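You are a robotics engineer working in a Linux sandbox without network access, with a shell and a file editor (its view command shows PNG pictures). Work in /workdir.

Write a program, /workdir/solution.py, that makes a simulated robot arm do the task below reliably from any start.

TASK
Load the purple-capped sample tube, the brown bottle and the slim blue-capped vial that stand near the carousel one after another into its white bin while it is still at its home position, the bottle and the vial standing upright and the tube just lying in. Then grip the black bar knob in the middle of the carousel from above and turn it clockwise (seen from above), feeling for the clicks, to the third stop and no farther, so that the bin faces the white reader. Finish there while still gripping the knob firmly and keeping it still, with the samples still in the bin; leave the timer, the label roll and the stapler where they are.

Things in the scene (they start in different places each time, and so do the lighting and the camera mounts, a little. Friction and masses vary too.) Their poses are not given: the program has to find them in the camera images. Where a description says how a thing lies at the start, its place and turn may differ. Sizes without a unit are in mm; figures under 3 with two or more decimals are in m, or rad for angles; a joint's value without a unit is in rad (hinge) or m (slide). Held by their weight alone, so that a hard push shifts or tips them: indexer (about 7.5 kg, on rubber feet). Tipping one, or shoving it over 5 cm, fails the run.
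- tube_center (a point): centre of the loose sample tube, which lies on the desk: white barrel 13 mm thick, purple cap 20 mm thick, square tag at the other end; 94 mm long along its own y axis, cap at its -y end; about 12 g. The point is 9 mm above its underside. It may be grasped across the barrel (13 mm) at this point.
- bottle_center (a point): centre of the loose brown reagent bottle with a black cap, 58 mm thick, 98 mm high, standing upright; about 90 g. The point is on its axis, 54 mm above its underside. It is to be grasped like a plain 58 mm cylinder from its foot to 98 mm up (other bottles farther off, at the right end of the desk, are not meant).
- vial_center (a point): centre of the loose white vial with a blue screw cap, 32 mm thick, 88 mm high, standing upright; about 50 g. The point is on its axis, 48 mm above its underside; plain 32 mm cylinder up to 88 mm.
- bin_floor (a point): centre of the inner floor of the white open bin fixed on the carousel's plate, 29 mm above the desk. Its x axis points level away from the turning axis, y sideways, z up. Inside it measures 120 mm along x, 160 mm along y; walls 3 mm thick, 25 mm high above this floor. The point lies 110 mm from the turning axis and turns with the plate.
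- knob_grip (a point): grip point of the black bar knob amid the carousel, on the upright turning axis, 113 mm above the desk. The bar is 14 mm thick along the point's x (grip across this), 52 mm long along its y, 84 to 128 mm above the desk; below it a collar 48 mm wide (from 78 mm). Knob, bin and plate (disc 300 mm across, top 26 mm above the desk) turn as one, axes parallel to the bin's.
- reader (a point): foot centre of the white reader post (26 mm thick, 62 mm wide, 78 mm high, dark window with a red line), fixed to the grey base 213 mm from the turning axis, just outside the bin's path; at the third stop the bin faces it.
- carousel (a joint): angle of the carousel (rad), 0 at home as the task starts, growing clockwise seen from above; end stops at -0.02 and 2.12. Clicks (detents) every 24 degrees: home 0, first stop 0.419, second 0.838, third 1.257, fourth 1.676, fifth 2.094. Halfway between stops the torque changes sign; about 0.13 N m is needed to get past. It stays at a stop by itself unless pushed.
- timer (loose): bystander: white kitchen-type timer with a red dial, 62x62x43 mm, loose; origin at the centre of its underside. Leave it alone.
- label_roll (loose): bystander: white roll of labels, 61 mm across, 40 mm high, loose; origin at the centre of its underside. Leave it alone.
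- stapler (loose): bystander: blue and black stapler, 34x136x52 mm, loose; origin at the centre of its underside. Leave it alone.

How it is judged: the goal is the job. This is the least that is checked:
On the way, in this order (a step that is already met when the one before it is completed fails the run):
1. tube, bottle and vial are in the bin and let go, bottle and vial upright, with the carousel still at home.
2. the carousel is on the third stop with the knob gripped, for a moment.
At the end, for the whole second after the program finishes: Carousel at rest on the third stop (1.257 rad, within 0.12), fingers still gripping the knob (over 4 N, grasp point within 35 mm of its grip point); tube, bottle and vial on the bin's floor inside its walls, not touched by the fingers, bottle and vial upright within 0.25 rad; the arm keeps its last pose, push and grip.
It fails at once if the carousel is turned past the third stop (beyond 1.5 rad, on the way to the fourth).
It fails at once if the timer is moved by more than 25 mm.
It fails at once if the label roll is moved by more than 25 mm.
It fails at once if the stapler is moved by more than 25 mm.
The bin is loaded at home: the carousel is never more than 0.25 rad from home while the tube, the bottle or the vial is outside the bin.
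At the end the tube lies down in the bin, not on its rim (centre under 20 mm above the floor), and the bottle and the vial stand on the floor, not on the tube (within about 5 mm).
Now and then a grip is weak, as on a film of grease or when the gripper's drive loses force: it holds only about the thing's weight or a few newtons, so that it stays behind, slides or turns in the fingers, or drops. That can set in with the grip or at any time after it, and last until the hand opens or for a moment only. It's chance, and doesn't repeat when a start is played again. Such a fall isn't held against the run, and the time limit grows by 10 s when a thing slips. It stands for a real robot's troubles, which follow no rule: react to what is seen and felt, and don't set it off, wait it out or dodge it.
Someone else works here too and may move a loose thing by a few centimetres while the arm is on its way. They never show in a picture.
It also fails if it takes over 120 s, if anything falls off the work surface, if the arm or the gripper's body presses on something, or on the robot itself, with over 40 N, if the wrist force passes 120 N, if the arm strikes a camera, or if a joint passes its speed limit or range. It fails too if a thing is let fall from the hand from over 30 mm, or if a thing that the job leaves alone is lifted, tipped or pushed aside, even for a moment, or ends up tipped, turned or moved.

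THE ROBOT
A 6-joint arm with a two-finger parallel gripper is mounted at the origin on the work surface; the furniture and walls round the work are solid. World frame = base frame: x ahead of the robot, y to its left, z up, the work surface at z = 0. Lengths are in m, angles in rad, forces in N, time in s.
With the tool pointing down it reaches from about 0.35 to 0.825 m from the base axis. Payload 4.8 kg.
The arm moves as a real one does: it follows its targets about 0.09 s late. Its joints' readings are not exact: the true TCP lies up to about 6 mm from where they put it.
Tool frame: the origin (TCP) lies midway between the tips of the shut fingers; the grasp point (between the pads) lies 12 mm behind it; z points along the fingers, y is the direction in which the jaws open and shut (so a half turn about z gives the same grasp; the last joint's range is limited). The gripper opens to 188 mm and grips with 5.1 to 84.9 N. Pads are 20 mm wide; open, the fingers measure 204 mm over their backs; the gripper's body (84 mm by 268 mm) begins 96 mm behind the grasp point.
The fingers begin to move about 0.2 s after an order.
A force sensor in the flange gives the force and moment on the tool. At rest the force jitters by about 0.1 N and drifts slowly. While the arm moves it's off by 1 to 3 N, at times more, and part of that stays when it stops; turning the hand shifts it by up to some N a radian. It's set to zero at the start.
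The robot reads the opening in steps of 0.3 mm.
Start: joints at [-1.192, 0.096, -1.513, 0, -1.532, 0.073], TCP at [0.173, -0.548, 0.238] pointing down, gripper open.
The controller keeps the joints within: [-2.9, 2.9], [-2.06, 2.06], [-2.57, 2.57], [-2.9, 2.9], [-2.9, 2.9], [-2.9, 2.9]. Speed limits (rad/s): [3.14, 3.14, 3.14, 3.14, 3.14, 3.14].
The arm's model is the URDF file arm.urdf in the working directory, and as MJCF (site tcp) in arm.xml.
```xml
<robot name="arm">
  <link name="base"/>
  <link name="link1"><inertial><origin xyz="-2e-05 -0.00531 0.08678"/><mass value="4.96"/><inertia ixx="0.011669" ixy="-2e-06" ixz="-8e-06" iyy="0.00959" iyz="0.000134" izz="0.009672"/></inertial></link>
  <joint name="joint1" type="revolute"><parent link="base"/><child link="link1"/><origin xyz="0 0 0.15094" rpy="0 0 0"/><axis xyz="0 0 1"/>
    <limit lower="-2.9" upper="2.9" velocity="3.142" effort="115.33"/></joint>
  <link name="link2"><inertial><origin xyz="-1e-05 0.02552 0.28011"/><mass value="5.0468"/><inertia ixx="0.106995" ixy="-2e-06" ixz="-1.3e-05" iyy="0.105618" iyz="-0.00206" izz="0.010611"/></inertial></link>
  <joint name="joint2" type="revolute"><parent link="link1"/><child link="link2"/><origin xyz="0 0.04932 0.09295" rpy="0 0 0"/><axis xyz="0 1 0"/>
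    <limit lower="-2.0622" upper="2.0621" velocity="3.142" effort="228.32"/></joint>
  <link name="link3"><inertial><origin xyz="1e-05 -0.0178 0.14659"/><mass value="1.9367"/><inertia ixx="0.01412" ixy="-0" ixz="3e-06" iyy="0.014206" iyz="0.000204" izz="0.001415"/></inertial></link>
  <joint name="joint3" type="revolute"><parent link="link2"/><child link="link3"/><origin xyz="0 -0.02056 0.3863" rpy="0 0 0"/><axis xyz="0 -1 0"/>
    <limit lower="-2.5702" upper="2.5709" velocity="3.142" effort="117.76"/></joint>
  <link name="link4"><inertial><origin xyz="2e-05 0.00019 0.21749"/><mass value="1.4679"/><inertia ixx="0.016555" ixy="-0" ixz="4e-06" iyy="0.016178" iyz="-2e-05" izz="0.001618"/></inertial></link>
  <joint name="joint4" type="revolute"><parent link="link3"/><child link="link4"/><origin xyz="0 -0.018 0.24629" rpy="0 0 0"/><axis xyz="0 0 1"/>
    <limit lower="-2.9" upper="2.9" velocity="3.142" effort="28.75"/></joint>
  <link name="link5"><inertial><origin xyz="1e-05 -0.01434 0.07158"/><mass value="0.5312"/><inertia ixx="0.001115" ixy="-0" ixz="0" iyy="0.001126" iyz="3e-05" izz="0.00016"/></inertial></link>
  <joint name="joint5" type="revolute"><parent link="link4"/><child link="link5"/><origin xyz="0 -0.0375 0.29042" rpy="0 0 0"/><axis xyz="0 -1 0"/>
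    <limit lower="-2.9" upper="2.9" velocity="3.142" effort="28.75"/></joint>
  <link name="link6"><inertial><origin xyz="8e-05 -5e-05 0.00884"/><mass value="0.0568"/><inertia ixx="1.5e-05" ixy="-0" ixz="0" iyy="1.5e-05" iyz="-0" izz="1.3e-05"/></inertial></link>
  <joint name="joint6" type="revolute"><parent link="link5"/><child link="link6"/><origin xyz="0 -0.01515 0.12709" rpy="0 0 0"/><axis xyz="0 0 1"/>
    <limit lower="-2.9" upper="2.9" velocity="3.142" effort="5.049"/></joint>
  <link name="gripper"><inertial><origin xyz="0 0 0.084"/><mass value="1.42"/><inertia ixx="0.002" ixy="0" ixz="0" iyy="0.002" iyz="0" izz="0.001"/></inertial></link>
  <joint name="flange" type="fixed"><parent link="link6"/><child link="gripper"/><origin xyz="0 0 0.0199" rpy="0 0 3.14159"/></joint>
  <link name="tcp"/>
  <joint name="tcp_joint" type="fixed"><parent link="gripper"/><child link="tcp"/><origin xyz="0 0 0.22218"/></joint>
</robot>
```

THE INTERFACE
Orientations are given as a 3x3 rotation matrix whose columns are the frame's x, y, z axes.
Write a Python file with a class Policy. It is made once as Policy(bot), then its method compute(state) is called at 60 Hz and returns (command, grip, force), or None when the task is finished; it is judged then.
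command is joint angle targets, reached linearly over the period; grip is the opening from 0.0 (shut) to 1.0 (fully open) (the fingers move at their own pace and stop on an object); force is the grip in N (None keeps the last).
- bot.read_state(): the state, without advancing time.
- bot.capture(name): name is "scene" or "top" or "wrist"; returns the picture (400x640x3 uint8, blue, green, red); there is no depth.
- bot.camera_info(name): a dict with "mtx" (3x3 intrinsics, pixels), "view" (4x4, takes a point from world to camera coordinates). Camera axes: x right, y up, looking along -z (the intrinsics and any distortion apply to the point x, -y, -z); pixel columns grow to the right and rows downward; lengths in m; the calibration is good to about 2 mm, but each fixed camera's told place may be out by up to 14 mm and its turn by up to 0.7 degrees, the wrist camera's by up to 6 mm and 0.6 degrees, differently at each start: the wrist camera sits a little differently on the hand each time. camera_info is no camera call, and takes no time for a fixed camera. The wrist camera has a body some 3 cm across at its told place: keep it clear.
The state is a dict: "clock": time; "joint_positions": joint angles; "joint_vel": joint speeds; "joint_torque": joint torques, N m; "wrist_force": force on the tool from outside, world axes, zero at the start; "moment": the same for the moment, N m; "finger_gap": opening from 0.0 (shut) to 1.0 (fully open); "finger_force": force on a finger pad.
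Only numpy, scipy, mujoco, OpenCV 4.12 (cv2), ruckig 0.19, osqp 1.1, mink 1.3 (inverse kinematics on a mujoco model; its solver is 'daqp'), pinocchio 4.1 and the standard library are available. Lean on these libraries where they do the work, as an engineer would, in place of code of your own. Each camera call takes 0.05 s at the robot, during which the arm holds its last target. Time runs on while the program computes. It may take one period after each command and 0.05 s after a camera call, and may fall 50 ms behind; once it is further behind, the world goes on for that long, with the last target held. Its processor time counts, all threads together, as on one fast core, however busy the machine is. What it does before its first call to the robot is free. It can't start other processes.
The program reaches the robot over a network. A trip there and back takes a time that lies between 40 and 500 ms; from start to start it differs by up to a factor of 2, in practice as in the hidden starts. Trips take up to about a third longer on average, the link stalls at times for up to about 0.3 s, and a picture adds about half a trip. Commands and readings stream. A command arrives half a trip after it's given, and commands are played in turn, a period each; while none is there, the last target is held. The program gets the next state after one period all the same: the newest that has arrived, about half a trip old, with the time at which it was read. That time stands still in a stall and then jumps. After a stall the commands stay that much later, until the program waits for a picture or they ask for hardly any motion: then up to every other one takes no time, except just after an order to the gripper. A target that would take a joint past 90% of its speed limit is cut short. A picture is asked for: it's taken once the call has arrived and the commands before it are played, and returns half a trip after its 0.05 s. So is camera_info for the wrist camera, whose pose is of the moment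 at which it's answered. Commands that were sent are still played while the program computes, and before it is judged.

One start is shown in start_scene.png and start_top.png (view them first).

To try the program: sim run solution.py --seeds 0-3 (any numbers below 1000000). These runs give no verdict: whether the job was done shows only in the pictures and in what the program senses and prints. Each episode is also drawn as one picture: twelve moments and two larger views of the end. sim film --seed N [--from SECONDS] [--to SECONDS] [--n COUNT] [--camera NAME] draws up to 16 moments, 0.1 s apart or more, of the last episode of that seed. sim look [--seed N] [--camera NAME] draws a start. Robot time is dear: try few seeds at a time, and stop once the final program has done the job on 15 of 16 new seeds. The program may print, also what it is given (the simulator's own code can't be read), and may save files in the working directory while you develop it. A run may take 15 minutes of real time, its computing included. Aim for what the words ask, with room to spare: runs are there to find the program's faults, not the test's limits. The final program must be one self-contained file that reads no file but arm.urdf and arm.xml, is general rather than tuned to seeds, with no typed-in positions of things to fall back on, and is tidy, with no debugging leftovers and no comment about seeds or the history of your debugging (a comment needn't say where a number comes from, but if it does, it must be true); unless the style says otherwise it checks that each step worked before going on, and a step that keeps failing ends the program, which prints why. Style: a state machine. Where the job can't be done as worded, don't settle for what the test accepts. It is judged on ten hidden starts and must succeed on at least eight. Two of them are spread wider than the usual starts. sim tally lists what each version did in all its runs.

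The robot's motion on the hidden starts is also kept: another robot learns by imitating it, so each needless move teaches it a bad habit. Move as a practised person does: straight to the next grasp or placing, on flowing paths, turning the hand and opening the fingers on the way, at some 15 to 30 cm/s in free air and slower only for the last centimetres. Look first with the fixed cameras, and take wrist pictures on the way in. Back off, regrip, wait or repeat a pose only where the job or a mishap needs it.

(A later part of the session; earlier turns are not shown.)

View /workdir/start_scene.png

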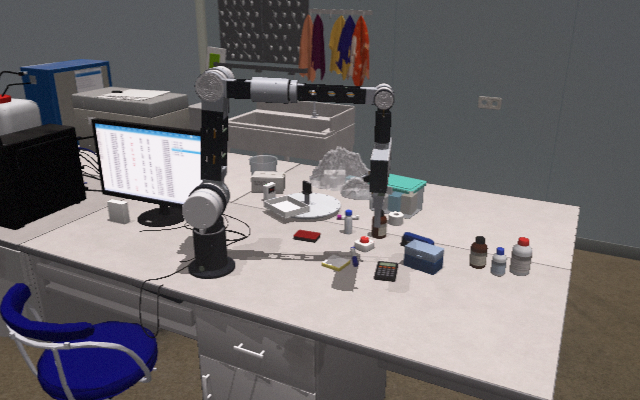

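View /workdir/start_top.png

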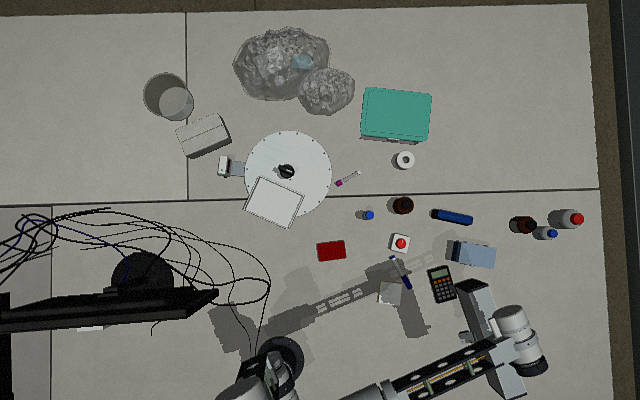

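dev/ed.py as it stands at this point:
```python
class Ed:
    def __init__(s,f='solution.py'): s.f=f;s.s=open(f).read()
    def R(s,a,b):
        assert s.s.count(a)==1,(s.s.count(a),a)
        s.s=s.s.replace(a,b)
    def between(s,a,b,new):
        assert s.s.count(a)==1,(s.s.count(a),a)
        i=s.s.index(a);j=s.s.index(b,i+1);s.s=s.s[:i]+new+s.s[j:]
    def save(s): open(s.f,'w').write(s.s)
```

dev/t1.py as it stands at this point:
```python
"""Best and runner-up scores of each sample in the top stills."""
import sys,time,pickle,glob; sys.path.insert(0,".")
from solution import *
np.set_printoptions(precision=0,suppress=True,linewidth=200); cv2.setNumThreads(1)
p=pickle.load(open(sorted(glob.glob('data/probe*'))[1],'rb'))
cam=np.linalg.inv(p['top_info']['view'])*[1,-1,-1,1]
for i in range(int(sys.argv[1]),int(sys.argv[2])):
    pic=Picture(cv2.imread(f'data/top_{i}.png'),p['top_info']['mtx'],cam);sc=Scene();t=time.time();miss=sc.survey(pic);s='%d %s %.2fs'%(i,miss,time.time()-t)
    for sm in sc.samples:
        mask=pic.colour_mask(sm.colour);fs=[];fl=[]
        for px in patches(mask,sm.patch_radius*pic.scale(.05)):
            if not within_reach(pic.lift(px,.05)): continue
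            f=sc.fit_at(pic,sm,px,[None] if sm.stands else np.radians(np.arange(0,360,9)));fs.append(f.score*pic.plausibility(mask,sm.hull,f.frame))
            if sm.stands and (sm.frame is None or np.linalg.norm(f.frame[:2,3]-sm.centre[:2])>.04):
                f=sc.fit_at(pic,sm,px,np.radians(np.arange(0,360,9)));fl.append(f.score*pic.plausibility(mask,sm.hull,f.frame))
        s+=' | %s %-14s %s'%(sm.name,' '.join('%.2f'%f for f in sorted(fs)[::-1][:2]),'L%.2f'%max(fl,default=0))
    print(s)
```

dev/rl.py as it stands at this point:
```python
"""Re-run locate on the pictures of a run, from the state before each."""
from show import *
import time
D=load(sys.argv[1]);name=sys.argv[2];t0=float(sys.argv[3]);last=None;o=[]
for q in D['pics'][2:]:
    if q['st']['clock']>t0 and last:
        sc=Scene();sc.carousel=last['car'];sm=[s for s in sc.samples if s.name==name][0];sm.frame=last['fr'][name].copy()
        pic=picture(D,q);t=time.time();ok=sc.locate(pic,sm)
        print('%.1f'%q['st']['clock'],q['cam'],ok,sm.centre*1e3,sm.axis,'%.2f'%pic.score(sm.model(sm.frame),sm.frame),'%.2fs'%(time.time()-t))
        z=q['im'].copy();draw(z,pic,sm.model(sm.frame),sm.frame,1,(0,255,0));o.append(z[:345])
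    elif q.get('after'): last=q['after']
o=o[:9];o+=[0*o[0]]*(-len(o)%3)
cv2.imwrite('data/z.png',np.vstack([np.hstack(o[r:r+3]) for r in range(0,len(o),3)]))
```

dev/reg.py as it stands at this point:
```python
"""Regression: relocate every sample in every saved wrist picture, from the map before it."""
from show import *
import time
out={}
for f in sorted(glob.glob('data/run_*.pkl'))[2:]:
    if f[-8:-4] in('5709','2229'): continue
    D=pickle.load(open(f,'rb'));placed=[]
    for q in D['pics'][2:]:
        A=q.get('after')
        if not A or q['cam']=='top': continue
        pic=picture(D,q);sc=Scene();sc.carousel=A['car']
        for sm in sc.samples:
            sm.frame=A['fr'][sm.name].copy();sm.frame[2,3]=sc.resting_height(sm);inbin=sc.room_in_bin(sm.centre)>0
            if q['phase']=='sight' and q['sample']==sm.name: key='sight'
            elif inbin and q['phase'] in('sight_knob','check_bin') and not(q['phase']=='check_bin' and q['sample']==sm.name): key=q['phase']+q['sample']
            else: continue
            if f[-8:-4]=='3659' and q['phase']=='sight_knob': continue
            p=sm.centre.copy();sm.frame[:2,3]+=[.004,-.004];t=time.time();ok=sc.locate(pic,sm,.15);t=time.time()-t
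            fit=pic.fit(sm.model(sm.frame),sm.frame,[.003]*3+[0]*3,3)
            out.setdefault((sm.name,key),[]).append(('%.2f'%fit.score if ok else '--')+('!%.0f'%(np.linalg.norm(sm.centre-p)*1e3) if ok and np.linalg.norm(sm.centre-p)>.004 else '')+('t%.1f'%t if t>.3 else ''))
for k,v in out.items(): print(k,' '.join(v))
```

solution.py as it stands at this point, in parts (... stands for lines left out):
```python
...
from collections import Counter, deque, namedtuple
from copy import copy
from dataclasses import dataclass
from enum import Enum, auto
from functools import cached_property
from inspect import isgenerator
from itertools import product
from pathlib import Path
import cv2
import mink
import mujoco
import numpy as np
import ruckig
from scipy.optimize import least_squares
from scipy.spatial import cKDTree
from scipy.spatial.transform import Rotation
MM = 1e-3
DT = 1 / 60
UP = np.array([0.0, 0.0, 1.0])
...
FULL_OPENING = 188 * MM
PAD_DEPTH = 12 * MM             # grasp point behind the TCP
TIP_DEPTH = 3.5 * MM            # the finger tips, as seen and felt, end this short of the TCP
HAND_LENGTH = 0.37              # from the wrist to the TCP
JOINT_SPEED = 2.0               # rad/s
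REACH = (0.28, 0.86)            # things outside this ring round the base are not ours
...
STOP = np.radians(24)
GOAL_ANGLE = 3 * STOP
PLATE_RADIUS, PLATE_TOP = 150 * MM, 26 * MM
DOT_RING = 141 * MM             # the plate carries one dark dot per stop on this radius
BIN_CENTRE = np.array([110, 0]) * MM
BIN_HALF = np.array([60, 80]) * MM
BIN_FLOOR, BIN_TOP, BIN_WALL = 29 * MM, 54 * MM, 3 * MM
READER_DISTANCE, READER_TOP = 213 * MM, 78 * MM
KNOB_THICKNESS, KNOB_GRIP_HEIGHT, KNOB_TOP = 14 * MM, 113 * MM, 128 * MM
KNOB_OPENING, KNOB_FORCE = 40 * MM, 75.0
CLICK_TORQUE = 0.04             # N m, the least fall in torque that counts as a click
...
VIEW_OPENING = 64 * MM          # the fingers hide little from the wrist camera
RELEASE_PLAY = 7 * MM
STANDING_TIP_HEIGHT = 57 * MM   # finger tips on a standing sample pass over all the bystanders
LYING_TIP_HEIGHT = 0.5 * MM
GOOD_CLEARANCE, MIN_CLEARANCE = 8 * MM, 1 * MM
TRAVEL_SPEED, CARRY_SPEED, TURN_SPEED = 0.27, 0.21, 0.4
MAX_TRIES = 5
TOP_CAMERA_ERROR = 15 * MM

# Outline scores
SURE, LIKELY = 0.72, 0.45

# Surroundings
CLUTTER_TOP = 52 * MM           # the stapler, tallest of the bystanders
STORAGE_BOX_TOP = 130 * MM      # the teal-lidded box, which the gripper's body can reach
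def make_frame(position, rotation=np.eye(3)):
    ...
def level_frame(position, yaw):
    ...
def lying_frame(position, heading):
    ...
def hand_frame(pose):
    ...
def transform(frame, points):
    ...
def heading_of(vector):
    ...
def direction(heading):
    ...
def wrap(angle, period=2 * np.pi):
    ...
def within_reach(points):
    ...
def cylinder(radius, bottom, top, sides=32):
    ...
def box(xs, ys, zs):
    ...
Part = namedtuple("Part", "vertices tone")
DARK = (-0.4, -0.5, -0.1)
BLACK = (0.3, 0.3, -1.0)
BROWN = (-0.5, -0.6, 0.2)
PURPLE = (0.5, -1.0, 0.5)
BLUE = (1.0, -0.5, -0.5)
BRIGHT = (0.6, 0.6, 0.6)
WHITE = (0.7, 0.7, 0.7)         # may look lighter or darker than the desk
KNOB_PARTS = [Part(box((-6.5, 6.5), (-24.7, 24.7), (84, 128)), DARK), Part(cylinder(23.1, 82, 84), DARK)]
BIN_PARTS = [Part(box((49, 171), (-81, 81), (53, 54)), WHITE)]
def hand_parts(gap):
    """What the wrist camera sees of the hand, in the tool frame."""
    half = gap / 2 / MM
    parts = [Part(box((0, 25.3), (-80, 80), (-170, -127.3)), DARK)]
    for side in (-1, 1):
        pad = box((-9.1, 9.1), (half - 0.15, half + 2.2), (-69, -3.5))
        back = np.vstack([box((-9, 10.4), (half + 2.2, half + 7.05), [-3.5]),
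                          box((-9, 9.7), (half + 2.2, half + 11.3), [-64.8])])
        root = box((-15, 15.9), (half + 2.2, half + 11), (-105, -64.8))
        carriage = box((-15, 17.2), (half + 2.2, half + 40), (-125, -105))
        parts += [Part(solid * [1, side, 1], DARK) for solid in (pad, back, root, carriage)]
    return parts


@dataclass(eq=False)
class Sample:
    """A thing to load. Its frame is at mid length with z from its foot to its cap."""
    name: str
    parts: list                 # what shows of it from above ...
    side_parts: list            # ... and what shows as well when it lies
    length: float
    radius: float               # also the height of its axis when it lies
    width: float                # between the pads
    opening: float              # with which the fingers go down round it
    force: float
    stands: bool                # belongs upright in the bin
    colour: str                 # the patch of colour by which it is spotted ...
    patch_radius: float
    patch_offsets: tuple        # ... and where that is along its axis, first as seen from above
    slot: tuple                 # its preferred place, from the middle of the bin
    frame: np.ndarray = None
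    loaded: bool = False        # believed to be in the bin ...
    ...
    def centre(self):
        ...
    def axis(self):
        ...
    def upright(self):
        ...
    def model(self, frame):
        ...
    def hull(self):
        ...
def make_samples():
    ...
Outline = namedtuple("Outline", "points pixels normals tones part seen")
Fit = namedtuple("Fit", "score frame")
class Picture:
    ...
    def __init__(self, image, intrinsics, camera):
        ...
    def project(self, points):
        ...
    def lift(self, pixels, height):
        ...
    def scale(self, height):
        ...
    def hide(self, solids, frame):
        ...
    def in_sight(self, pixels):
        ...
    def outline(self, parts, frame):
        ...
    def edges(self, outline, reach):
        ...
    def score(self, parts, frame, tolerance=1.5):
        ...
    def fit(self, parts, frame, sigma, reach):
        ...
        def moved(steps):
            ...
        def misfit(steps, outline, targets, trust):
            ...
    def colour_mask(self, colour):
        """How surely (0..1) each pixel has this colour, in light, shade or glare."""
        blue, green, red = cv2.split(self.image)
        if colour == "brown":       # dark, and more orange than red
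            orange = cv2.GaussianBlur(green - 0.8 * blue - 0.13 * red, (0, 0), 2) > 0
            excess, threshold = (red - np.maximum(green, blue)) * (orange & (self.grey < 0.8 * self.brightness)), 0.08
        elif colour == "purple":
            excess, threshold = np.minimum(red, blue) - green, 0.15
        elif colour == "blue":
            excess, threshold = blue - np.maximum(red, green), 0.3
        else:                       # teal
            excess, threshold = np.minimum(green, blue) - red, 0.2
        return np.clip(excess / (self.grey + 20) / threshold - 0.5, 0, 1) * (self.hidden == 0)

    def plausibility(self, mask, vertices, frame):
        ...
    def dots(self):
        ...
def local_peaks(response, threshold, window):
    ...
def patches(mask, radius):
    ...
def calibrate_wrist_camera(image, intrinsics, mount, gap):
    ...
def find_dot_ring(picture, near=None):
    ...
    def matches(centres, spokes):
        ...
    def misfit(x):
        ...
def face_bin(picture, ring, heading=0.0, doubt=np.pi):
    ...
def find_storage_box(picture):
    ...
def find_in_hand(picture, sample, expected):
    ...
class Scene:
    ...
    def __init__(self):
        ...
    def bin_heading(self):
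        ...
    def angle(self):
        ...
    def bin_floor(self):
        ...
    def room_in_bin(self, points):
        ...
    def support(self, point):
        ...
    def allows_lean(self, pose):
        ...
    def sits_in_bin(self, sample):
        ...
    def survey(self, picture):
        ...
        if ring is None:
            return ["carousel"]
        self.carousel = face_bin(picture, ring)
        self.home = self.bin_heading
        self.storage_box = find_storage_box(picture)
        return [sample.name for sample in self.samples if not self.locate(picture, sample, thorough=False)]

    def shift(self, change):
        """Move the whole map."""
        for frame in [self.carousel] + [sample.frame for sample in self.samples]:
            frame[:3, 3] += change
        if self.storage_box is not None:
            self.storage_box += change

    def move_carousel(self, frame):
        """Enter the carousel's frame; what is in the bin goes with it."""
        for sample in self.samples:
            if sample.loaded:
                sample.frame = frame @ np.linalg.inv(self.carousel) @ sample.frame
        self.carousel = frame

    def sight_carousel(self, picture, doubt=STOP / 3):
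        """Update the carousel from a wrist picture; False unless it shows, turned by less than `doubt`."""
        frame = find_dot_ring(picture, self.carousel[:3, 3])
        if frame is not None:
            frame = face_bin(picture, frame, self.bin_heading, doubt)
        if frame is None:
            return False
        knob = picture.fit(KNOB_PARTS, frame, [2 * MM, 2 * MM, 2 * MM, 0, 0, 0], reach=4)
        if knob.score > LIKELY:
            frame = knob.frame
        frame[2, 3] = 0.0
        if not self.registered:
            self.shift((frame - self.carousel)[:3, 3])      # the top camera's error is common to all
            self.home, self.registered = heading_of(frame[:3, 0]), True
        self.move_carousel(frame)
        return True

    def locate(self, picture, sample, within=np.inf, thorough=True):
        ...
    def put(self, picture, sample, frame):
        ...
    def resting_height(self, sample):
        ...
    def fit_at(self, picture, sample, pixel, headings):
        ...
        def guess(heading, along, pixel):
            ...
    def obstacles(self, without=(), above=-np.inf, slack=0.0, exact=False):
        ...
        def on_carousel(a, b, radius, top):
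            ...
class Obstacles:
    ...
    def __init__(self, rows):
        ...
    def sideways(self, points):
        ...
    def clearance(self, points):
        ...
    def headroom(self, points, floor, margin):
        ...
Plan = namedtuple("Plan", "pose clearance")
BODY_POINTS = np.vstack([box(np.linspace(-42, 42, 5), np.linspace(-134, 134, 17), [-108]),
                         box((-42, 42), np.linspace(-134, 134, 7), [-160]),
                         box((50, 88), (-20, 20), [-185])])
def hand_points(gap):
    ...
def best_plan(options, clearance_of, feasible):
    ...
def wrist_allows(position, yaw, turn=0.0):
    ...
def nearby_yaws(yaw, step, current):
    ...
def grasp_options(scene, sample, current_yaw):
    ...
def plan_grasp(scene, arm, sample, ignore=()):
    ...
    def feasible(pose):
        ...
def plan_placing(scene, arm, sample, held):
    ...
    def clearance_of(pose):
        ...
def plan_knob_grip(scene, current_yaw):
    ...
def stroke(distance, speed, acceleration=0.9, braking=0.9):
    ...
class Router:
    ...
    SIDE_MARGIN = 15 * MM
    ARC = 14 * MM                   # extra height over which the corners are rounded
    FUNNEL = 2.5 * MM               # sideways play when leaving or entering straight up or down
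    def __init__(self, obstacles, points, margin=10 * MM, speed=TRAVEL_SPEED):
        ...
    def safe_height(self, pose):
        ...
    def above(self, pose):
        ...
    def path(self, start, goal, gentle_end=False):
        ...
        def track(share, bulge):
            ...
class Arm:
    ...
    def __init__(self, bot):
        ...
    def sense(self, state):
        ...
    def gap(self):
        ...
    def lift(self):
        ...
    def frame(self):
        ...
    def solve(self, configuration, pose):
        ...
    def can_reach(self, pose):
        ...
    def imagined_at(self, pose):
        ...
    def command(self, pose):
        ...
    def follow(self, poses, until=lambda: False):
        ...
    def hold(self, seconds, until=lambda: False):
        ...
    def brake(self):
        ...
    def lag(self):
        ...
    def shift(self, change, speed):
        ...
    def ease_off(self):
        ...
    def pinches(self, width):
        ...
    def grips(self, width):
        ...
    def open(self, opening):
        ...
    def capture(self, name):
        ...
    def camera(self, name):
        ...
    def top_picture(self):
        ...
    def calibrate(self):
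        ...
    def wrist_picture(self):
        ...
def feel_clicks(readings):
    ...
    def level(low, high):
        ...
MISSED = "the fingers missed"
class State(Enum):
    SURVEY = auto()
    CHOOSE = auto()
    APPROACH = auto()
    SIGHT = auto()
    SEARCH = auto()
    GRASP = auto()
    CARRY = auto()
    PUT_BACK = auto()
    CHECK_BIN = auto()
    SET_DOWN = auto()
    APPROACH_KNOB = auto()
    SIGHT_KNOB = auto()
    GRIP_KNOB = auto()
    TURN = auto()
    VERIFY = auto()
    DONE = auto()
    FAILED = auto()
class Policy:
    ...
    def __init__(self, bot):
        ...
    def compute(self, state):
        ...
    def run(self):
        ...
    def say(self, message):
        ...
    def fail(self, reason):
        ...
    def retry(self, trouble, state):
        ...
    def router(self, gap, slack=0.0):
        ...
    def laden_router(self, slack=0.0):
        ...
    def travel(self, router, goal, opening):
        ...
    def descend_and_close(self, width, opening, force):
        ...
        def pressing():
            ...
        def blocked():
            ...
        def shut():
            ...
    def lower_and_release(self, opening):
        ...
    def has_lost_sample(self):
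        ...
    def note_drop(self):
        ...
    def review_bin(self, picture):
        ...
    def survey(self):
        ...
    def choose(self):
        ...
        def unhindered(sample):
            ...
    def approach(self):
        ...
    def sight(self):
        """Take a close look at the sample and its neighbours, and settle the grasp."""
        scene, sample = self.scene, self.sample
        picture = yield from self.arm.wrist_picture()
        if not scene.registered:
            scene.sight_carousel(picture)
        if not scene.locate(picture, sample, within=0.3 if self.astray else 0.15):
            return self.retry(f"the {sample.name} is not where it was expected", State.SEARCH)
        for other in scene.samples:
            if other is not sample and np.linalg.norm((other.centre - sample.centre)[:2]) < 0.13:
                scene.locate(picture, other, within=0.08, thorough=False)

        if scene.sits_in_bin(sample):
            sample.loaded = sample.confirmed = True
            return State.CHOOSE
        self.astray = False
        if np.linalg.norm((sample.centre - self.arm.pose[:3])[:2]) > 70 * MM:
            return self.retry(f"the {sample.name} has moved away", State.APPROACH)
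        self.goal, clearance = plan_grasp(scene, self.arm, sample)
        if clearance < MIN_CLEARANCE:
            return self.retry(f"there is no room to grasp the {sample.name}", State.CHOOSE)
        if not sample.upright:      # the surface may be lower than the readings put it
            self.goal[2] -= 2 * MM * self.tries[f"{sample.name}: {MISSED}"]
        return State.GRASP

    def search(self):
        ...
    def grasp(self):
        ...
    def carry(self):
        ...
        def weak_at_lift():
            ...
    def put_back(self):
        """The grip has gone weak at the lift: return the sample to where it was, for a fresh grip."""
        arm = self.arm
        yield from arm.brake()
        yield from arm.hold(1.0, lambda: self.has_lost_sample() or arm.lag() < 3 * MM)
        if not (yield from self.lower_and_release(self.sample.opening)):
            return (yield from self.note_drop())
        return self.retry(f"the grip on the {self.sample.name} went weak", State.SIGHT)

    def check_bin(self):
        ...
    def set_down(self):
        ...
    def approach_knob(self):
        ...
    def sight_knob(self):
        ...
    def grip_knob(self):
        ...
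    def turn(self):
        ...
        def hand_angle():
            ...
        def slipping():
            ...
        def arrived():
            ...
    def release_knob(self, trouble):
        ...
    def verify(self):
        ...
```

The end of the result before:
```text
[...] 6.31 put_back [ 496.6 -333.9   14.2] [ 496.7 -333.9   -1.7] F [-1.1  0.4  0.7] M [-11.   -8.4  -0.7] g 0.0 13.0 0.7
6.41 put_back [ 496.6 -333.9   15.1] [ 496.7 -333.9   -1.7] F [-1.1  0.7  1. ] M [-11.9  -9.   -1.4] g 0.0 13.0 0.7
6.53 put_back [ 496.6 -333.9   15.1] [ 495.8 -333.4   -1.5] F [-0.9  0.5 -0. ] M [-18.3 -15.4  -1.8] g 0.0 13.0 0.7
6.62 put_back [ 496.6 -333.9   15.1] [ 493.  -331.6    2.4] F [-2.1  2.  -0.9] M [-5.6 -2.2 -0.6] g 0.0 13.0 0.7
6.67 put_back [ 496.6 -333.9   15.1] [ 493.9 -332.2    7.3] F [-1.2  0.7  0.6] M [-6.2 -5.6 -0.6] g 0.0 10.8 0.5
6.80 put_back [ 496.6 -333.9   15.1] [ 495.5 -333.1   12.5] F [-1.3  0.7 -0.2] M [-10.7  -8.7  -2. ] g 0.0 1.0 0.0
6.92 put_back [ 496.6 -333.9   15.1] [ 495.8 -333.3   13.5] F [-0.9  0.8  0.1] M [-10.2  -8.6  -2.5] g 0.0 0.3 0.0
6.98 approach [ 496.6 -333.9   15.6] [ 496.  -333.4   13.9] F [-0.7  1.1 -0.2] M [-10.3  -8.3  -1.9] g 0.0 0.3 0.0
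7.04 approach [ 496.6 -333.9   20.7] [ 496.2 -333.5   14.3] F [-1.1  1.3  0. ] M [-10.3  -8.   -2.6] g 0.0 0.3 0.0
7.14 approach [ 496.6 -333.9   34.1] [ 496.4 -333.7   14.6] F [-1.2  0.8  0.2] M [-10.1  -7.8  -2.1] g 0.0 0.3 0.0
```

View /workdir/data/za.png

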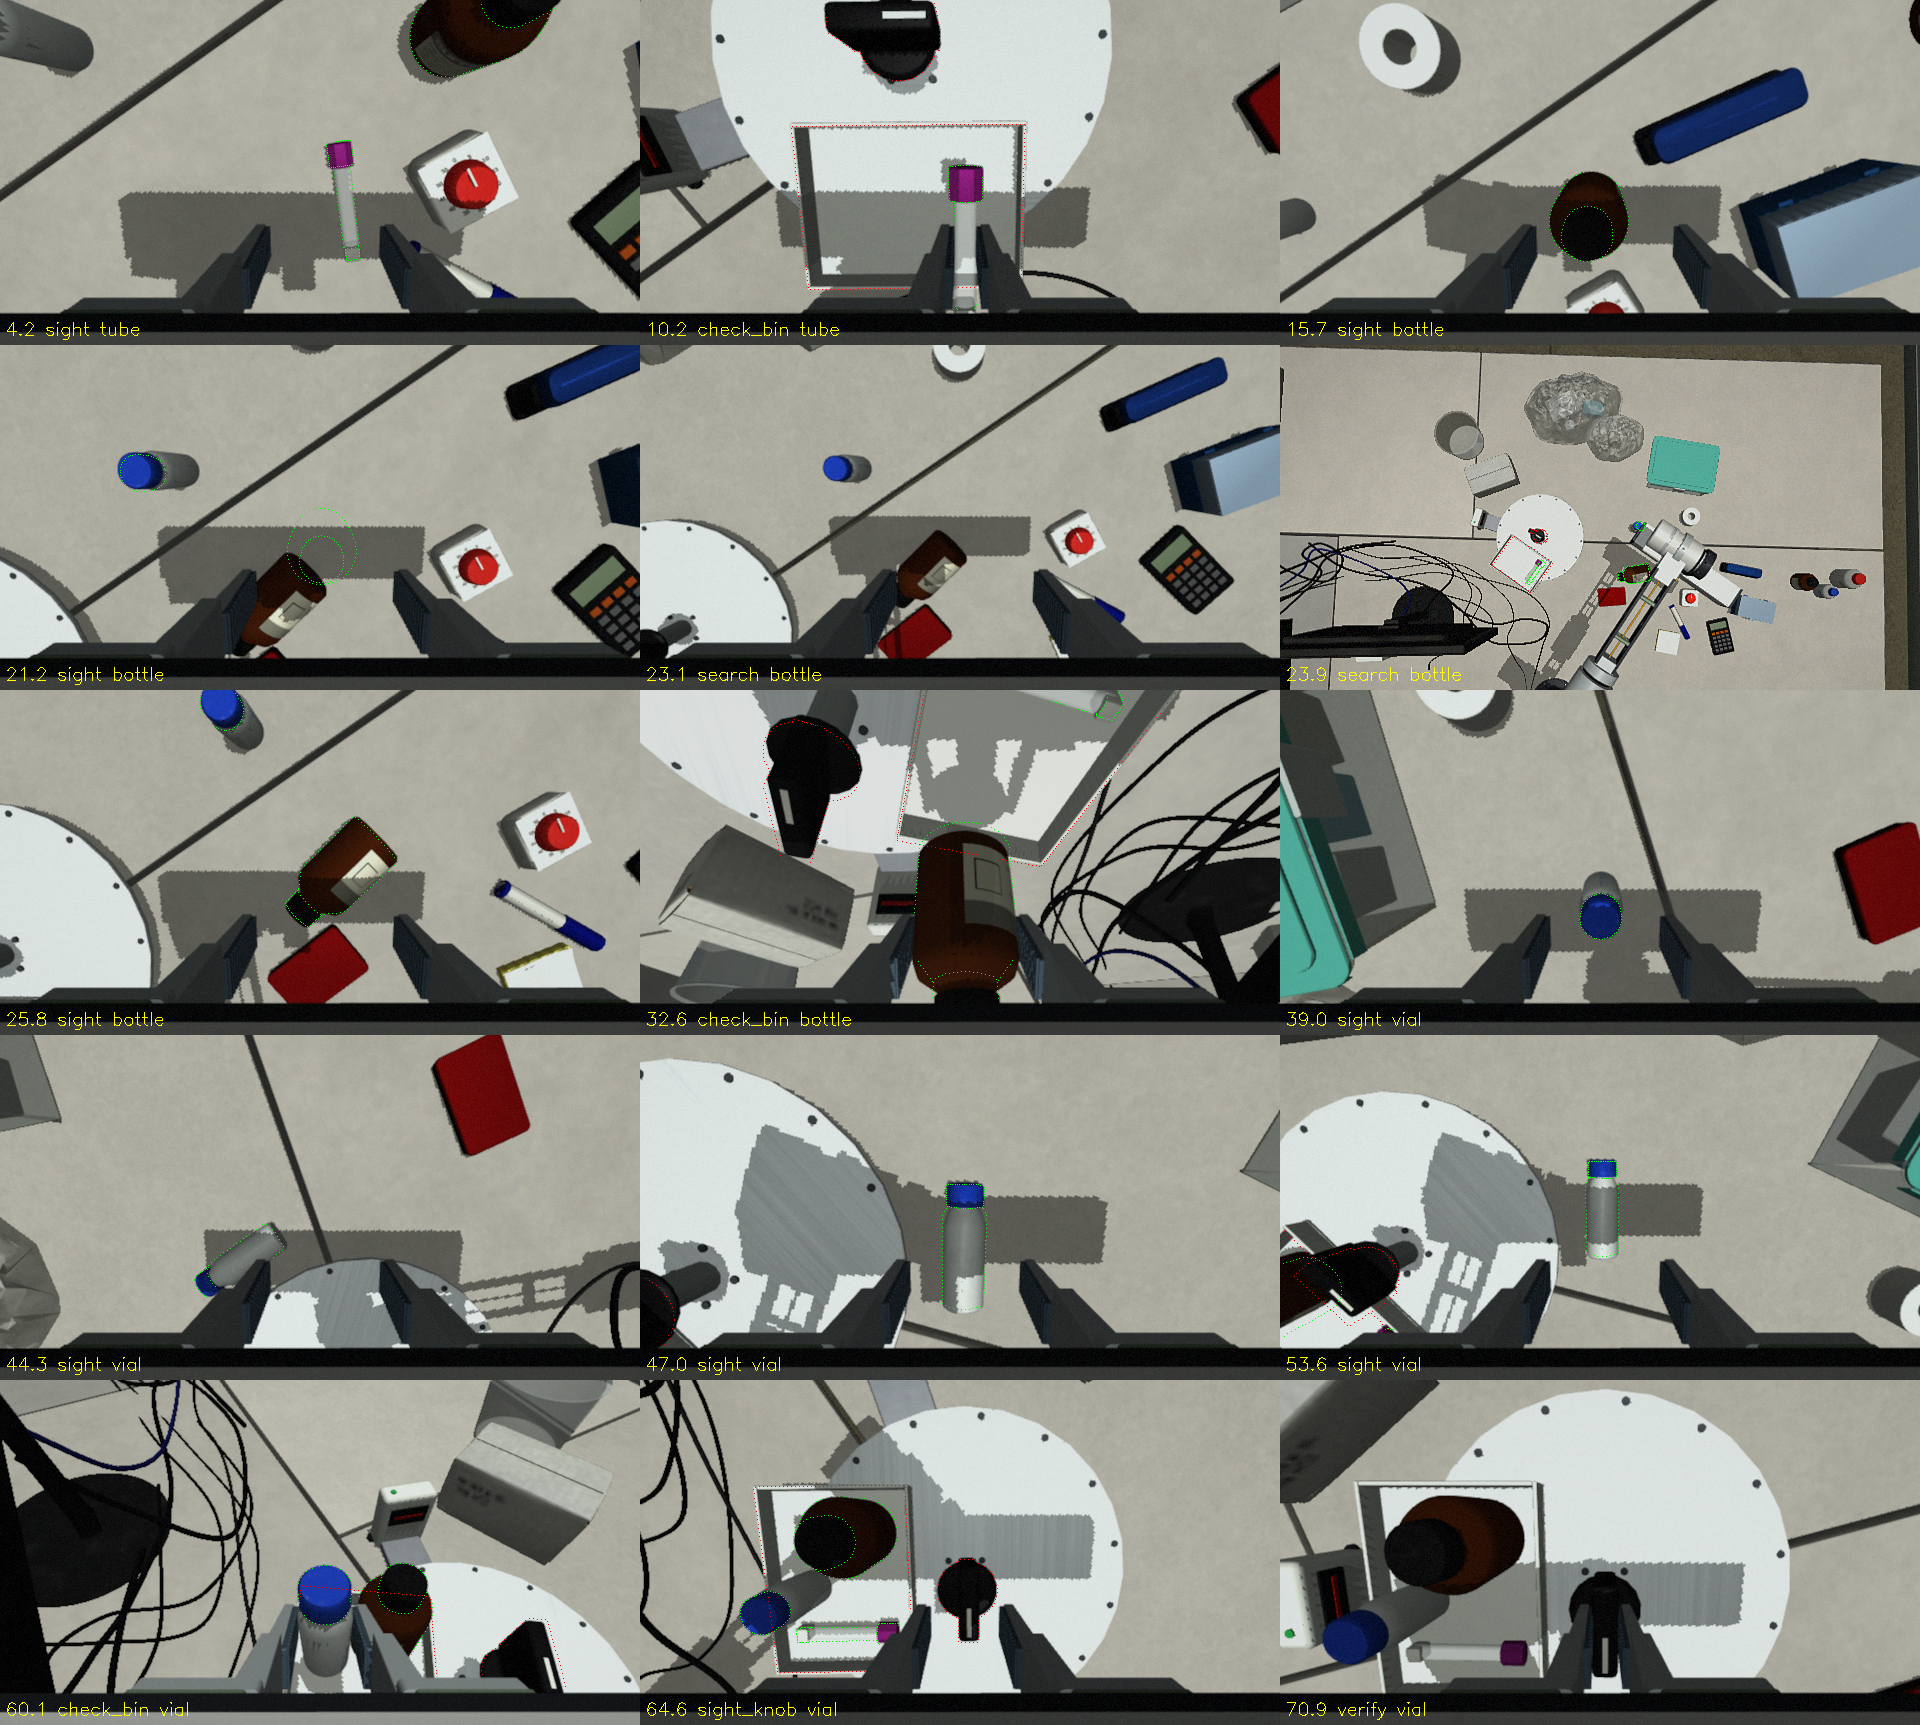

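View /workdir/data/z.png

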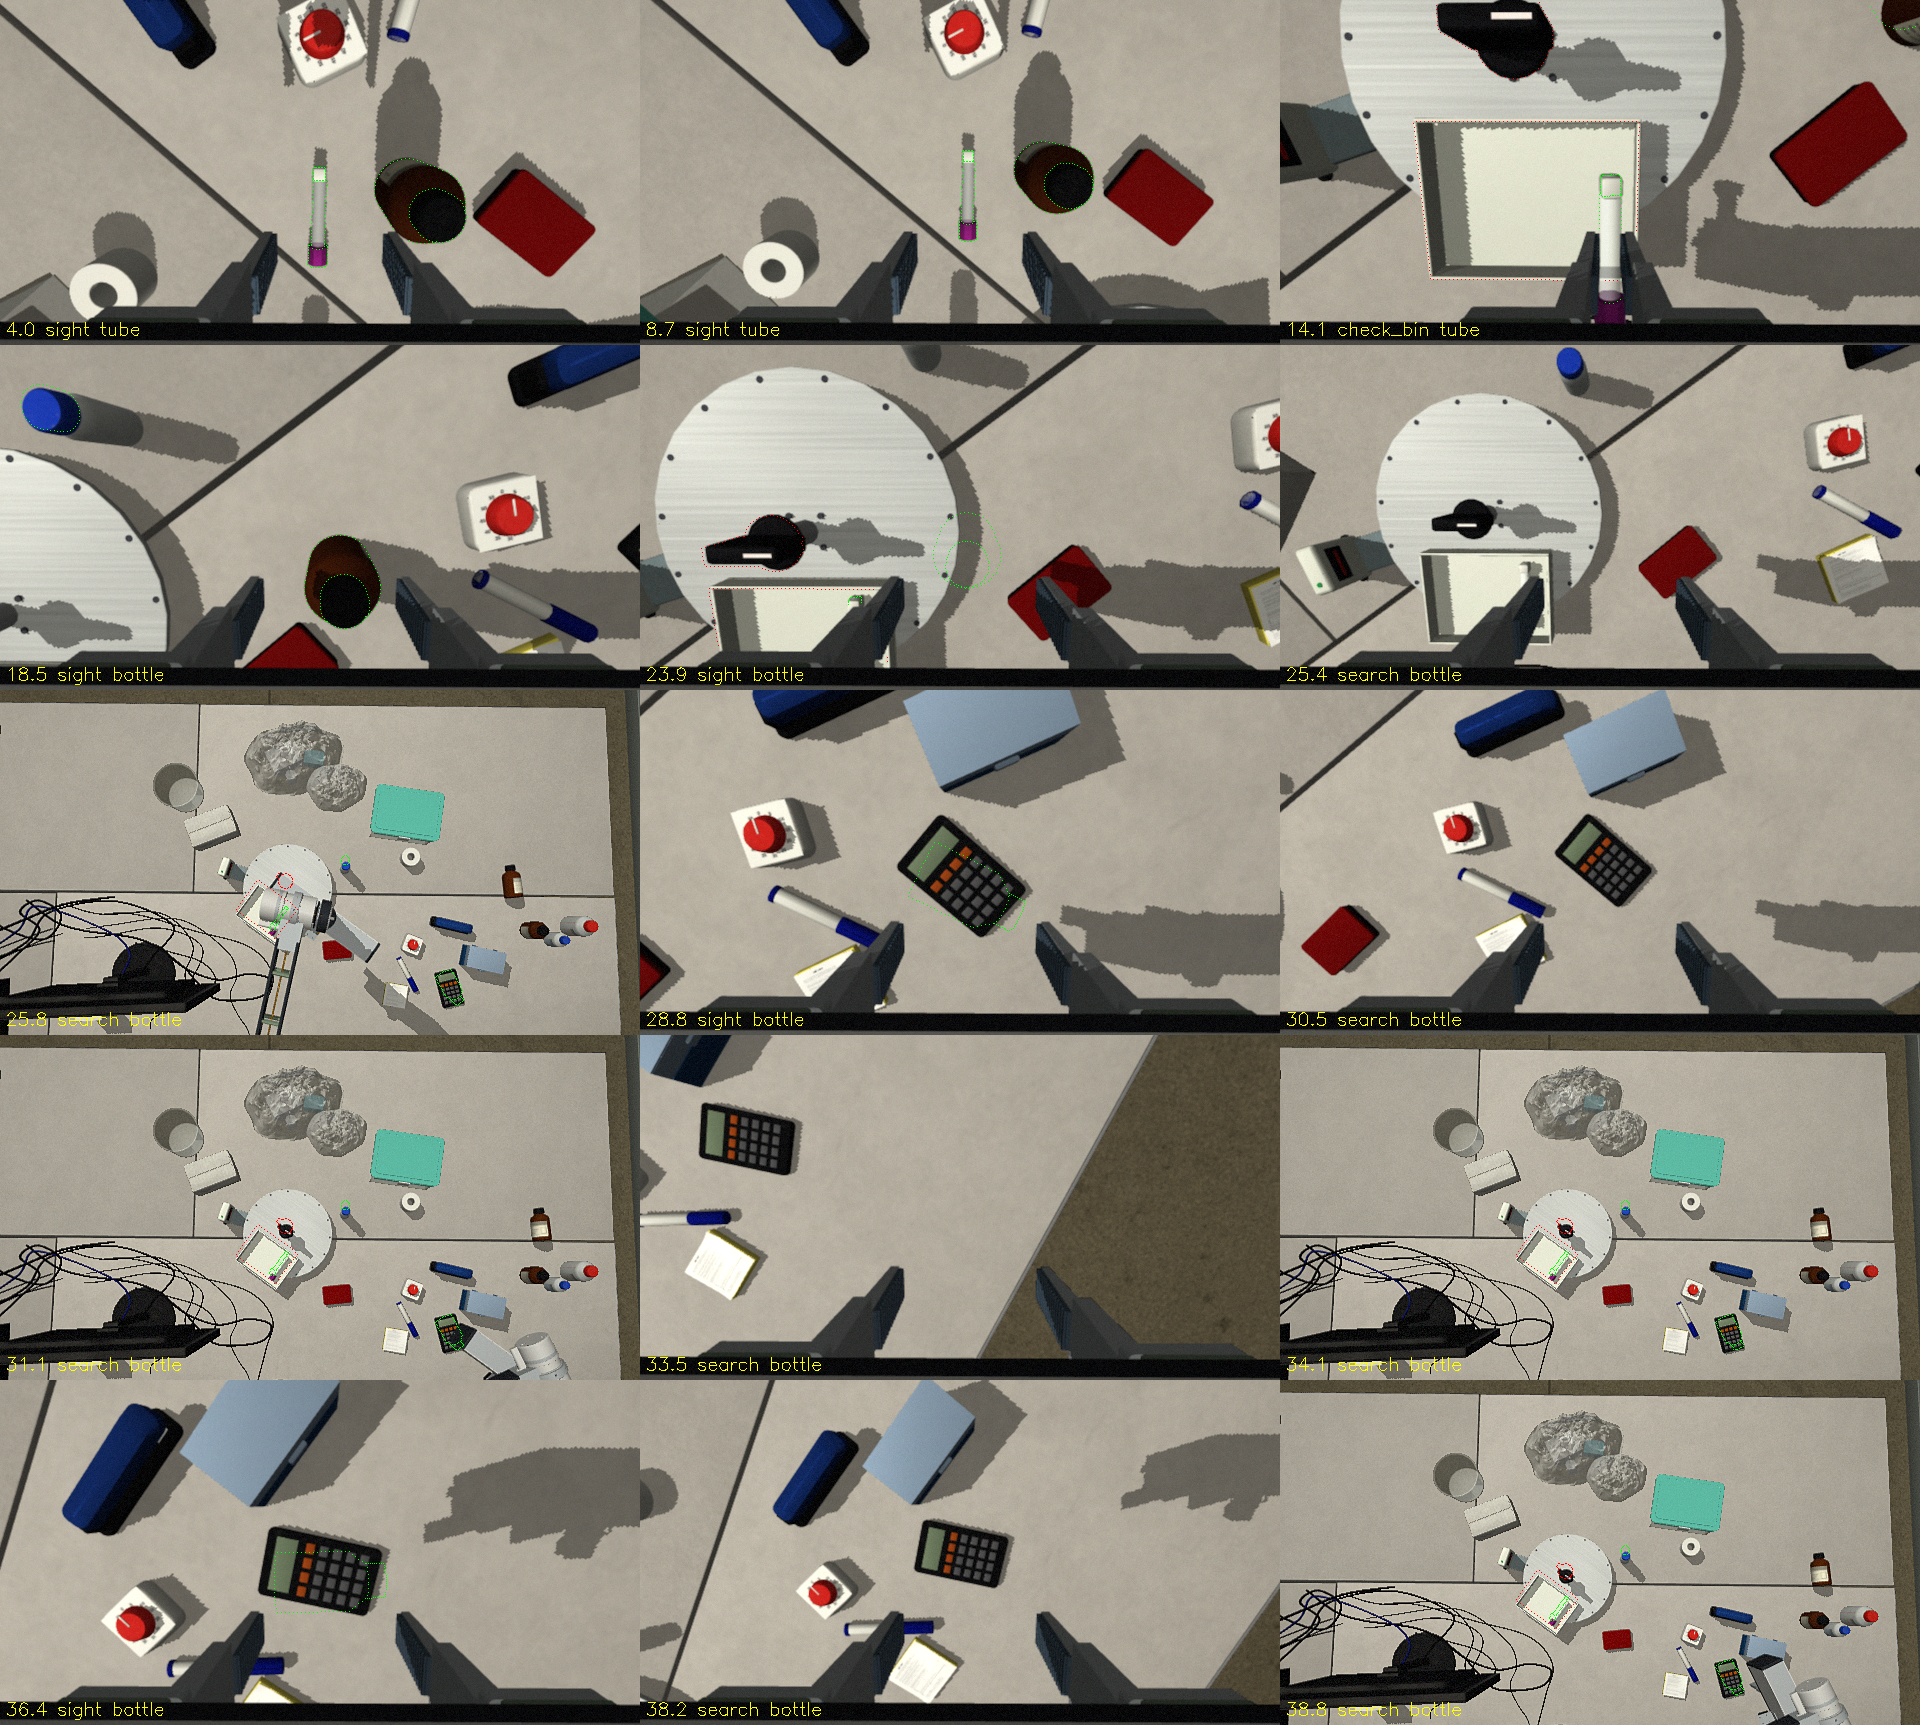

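```bash
cd /workdir && python - <<'E'
import sys; sys.path.insert(0,'dev')
from ed import Ed
e=Ed()
e.R("(orange & (self.grey < 0.8 * self.brightness))","(orange & (red < 0.8 * self.brightness))")
e.R("TOP_CAMERA_ERROR = 15 * MM","TOP_CAMERA_ERROR = 20 * MM")
e.R("""    loaded: bool = False        # believed""","""    sighted: bool = False       # the wrist camera has seen it
    loaded: bool = False        # believed""")
e.between("    def shift(self, change):","    def move_carousel",'''    def register(self, carousel):
        """The first close look at the carousel gives the top camera's error, which is common to all."""
        error = (carousel - self.carousel)[:3, 3]
        for frame in [self.carousel] + [sample.frame for sample in self.samples if not sample.sighted]:
            frame[:3, 3] += error
        if self.storage_box is not None:
            self.storage_box += error
        self.home, self.registered = heading_of(carousel[:3, 0]), True

''')
e.between("            self.shift((frame - self.carousel)","        self.move_carousel(frame)","            self.register(frame)\n")
e.R("""        for other in scene.samples:
            if other is not sample and np.linalg.norm((other.centre - sample.centre)[:2]) < 0.13:
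                scene.locate(picture, other, within=0.08, thorough=False)
""","""        sample.sighted = True
        for other in scene.samples:
            if other is not sample and np.linalg.norm((other.centre - sample.centre)[:2]) < 0.18:
                other.sighted |= scene.locate(picture, other, within=0.08, thorough=False)
""")
e.R("""        if not (yield from self.lower_and_release(self.sample.opening)):
            return (yield from self.note_drop())
        return self.retry(f"the grip on the {self.sample.name} went weak", State.SIGHT)
""","""        returned = yield from self.lower_and_release(self.sample.opening)
        return self.retry(f"the grip on the {self.sample.name} went weak", State.SIGHT if returned else State.APPROACH)
""")
e.save()
E
(for a in 0 12 24 36; do python dev/t1.py $a $((a+12)) > data/t$a.txt & done; wait); cat data/t0.txt data/t12.txt data/t24.txt data/t36.txt | tr -s ' ' | cut -d'|' -f1,3 | paste - - - - ; python dev/rl.py 0993 bottle 25; python dev/rl.py 0857 bottle 20 | head -4;  python dev/reg.py
```

```text
0 [] 0.86s | bottle 0.97 0.34 L0.63 	1 [] 0.73s | bottle 0.91 0.41 L0.67 	2 [] 0.73s | bottle 0.97 0.51 L0.64 	3 [] 0.77s | bottle 0.97 0.52 L0.60 
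4 [] 0.75s | bottle 0.95 0.42 L0.69 	5 [] 0.62s | bottle 0.96 0.45 L0.61 	6 [] 0.72s | bottle 0.89 0.28 L0.59 	7 [] 0.74s | bottle 0.91 0.44 L0.44 
8 [] 0.72s | bottle 0.95 0.48 L0.66 	9 [] 0.67s | bottle 0.96 0.45 L0.58 	10 [] 0.78s | bottle 0.91 0.40 L0.49 	11 [] 0.91s | bottle 0.96 0.41 L0.63 
12 [] 0.85s | bottle 0.94 0.38 L0.64 	13 [] 0.70s | bottle 0.92 0.26 L0.33 	14 [] 0.73s | bottle 0.91 0.34 L0.63 	15 [] 0.78s | bottle 0.85 0.27 L0.52 
16 [] 0.69s | bottle 0.96 0.51 L0.62 	17 [] 0.67s | bottle 0.95 0.29 L0.58 	18 [] 0.77s | bottle 0.93 0.36 L0.43 	19 [] 0.76s | bottle 0.91 0.36 L0.61 
20 [] 0.65s | bottle 0.72 0.30 L0.46 	21 [] 0.95s | bottle 0.92 0.35 L0.66 	22 [] 0.76s | bottle 0.97 0.50 L0.58 	23 [] 0.80s | bottle 0.96 0.36 L0.62 
24 [] 0.66s | bottle 0.94 0.38 L0.65 	25 [] 0.73s | bottle 0.87 0.44 L0.52 	26 [] 0.66s | bottle 0.94 0.44 L0.32 	27 [] 0.69s | bottle 0.88 0.44 L0.62 
28 [] 0.72s | bottle 0.98 0.40 L0.54 	29 [] 0.79s | bottle 0.97 0.31 L0.44 	30 [] 0.73s | bottle 0.95 0.45 L0.65 	31 [] 0.77s | bottle 0.96 0.45 L0.57 
32 [] 0.79s | bottle 0.86 0.34 L0.68 	33 [] 0.71s | bottle 0.95 0.38 L0.64 	34 [] 0.76s | bottle 0.91 0.41 L0.36 	35 [] 0.67s | bottle 0.74 0.42 L0.36 
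36 [] 0.74s | bottle 0.97 0.39 L0.36 	37 [] 0.84s | bottle 0.93 0.52 L0.61 	38 [] 0.95s | bottle 0.83 0.47 L0.54 	39 [] 0.78s | bottle 0.97 0.36 L0.59 
40 [] 0.98s | bottle 0.95 0.33 L0.49 	41 [] 0.68s | bottle 0.97 0.38 L0.51 	42 [] 0.79s | bottle 0.85 0.27 L0.51 	43 [] 0.82s | bottle 0.97 0.44 L0.47 
44 [] 0.88s | bottle 0.95 0.32 L0.62 	45 [] 0.69s | bottle 0.93 0.56 L0.54 	46 [] 0.76s | bottle 0.92 0.29 L0.53 	47 [] 0.91s | bottle 0.97 0.36 L0.52 
25.4 wrist False [ 467.2 -138.9   49. ] [0. 0. 1.] 0.04 0.05s
25.8 top True [ 229.8 -561.4   29. ] [-0.9 -0.5  0. ] 0.40 0.19s
28.8 wrist False [ 467.2 -138.9   49. ] [0. 0. 1.] 0.00 0.01s
30.5 wrist False [ 467.2 -138.9   49. ] [0. 0. 1.] 0.00 0.21s
31.1 top False [ 467.2 -138.9   49. ] [0. 0. 1.] 0.13 0.21s
33.5 wrist False [ 467.2 -138.9   49. ] [0. 0. 1.] 0.00 0.18s
34.1 top True [ 232.9 -552.5   49. ] [0. 0. 1.] 0.46 0.18s
36.4 wrist False [ 467.2 -138.9   49. ] [0. 0. 1.] 0.00 0.01s
38.2 wrist False [ 467.2 -138.9   49. ] [0. 0. 1.] 0.00 0.18s
38.8 top True [ 229.7 -561.3   29. ] [-0.9 -0.5  0. ] 0.38 0.21s
40.7 wrist False [ 467.2 -138.9   49. ] [0. 0. 1.] 0.00 0.01s
42.4 wrist False [ 467.2 -138.9   49. ] [0. 0. 1.] 0.00 0.20s
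43.0 top True [ 229.5 -561.6   29. ] [-0.9 -0.5  0. ] 0.45 0.25s
44.9 wrist False [ 467.2 -138.9   49. ] [0. 0. 1.] 0.00 0.01s
21.2 wrist False [ 464.2 -497.1   49. ] [0. 0. 1.] 0.00 0.28s
23.1 wrist False [ 464.2 -497.1   49. ] [0. 0. 1.] 0.00 0.42s
23.9 top True [ 443.6 -246.1   29. ] [-0.2  1.   0. ] 0.85 0.29s
25.8 wrist False [ 464.2 -497.1   49. ] [0. 0. 1.] 0.00 0.21s
('tube', 'sight') 0.85 0.75 0.76 0.87 0.84 0.81 0.85 0.73 0.85 0.86 0.82
('bottle', 'sight') 0.95 0.93 0.88 0.90 0.78 0.89 0.89 -- 0.85!11 0.87 0.92 0.89 0.94 -- -- -- -- 0.92 -- 0.56
('tube', 'check_binbottle') 0.72 0.51!5 0.70 -- 0.52!5 0.71 0.47 0.63 --
('vial', 'sight') 0.91!7 0.95 0.97 0.97 0.97 0.97 0.97 0.97 0.94 0.95 0.96 0.98 0.84 0.78 0.78
('tube', 'check_binvial') 0.69 0.67 0.76 0.75 0.78 0.72 0.76 0.82 --
('bottle', 'check_binvial') 0.88 0.83 0.83 0.87 0.82 0.91 0.85 0.81 0.88
('tube', 'sight_knobvial') 0.62 0.60 0.62 0.67 0.67!10 0.42!5 0.85 0.62
('bottle', 'sight_knobvial') 0.89 0.94 0.84 0.86 0.89 0.91 0.90 0.87
('vial', 'sight_knobvial') 0.91!5 0.96!5 0.96!5 0.93 0.89!4 0.92 0.94 0.95
('tube', 'sight_knobbottle') 0.59!7 0.73!9
('bottle', 'sight_knobbottle') 0.85 0.87!12
('vial', 'sight_knobbottle') 0.91 0.86!6
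```

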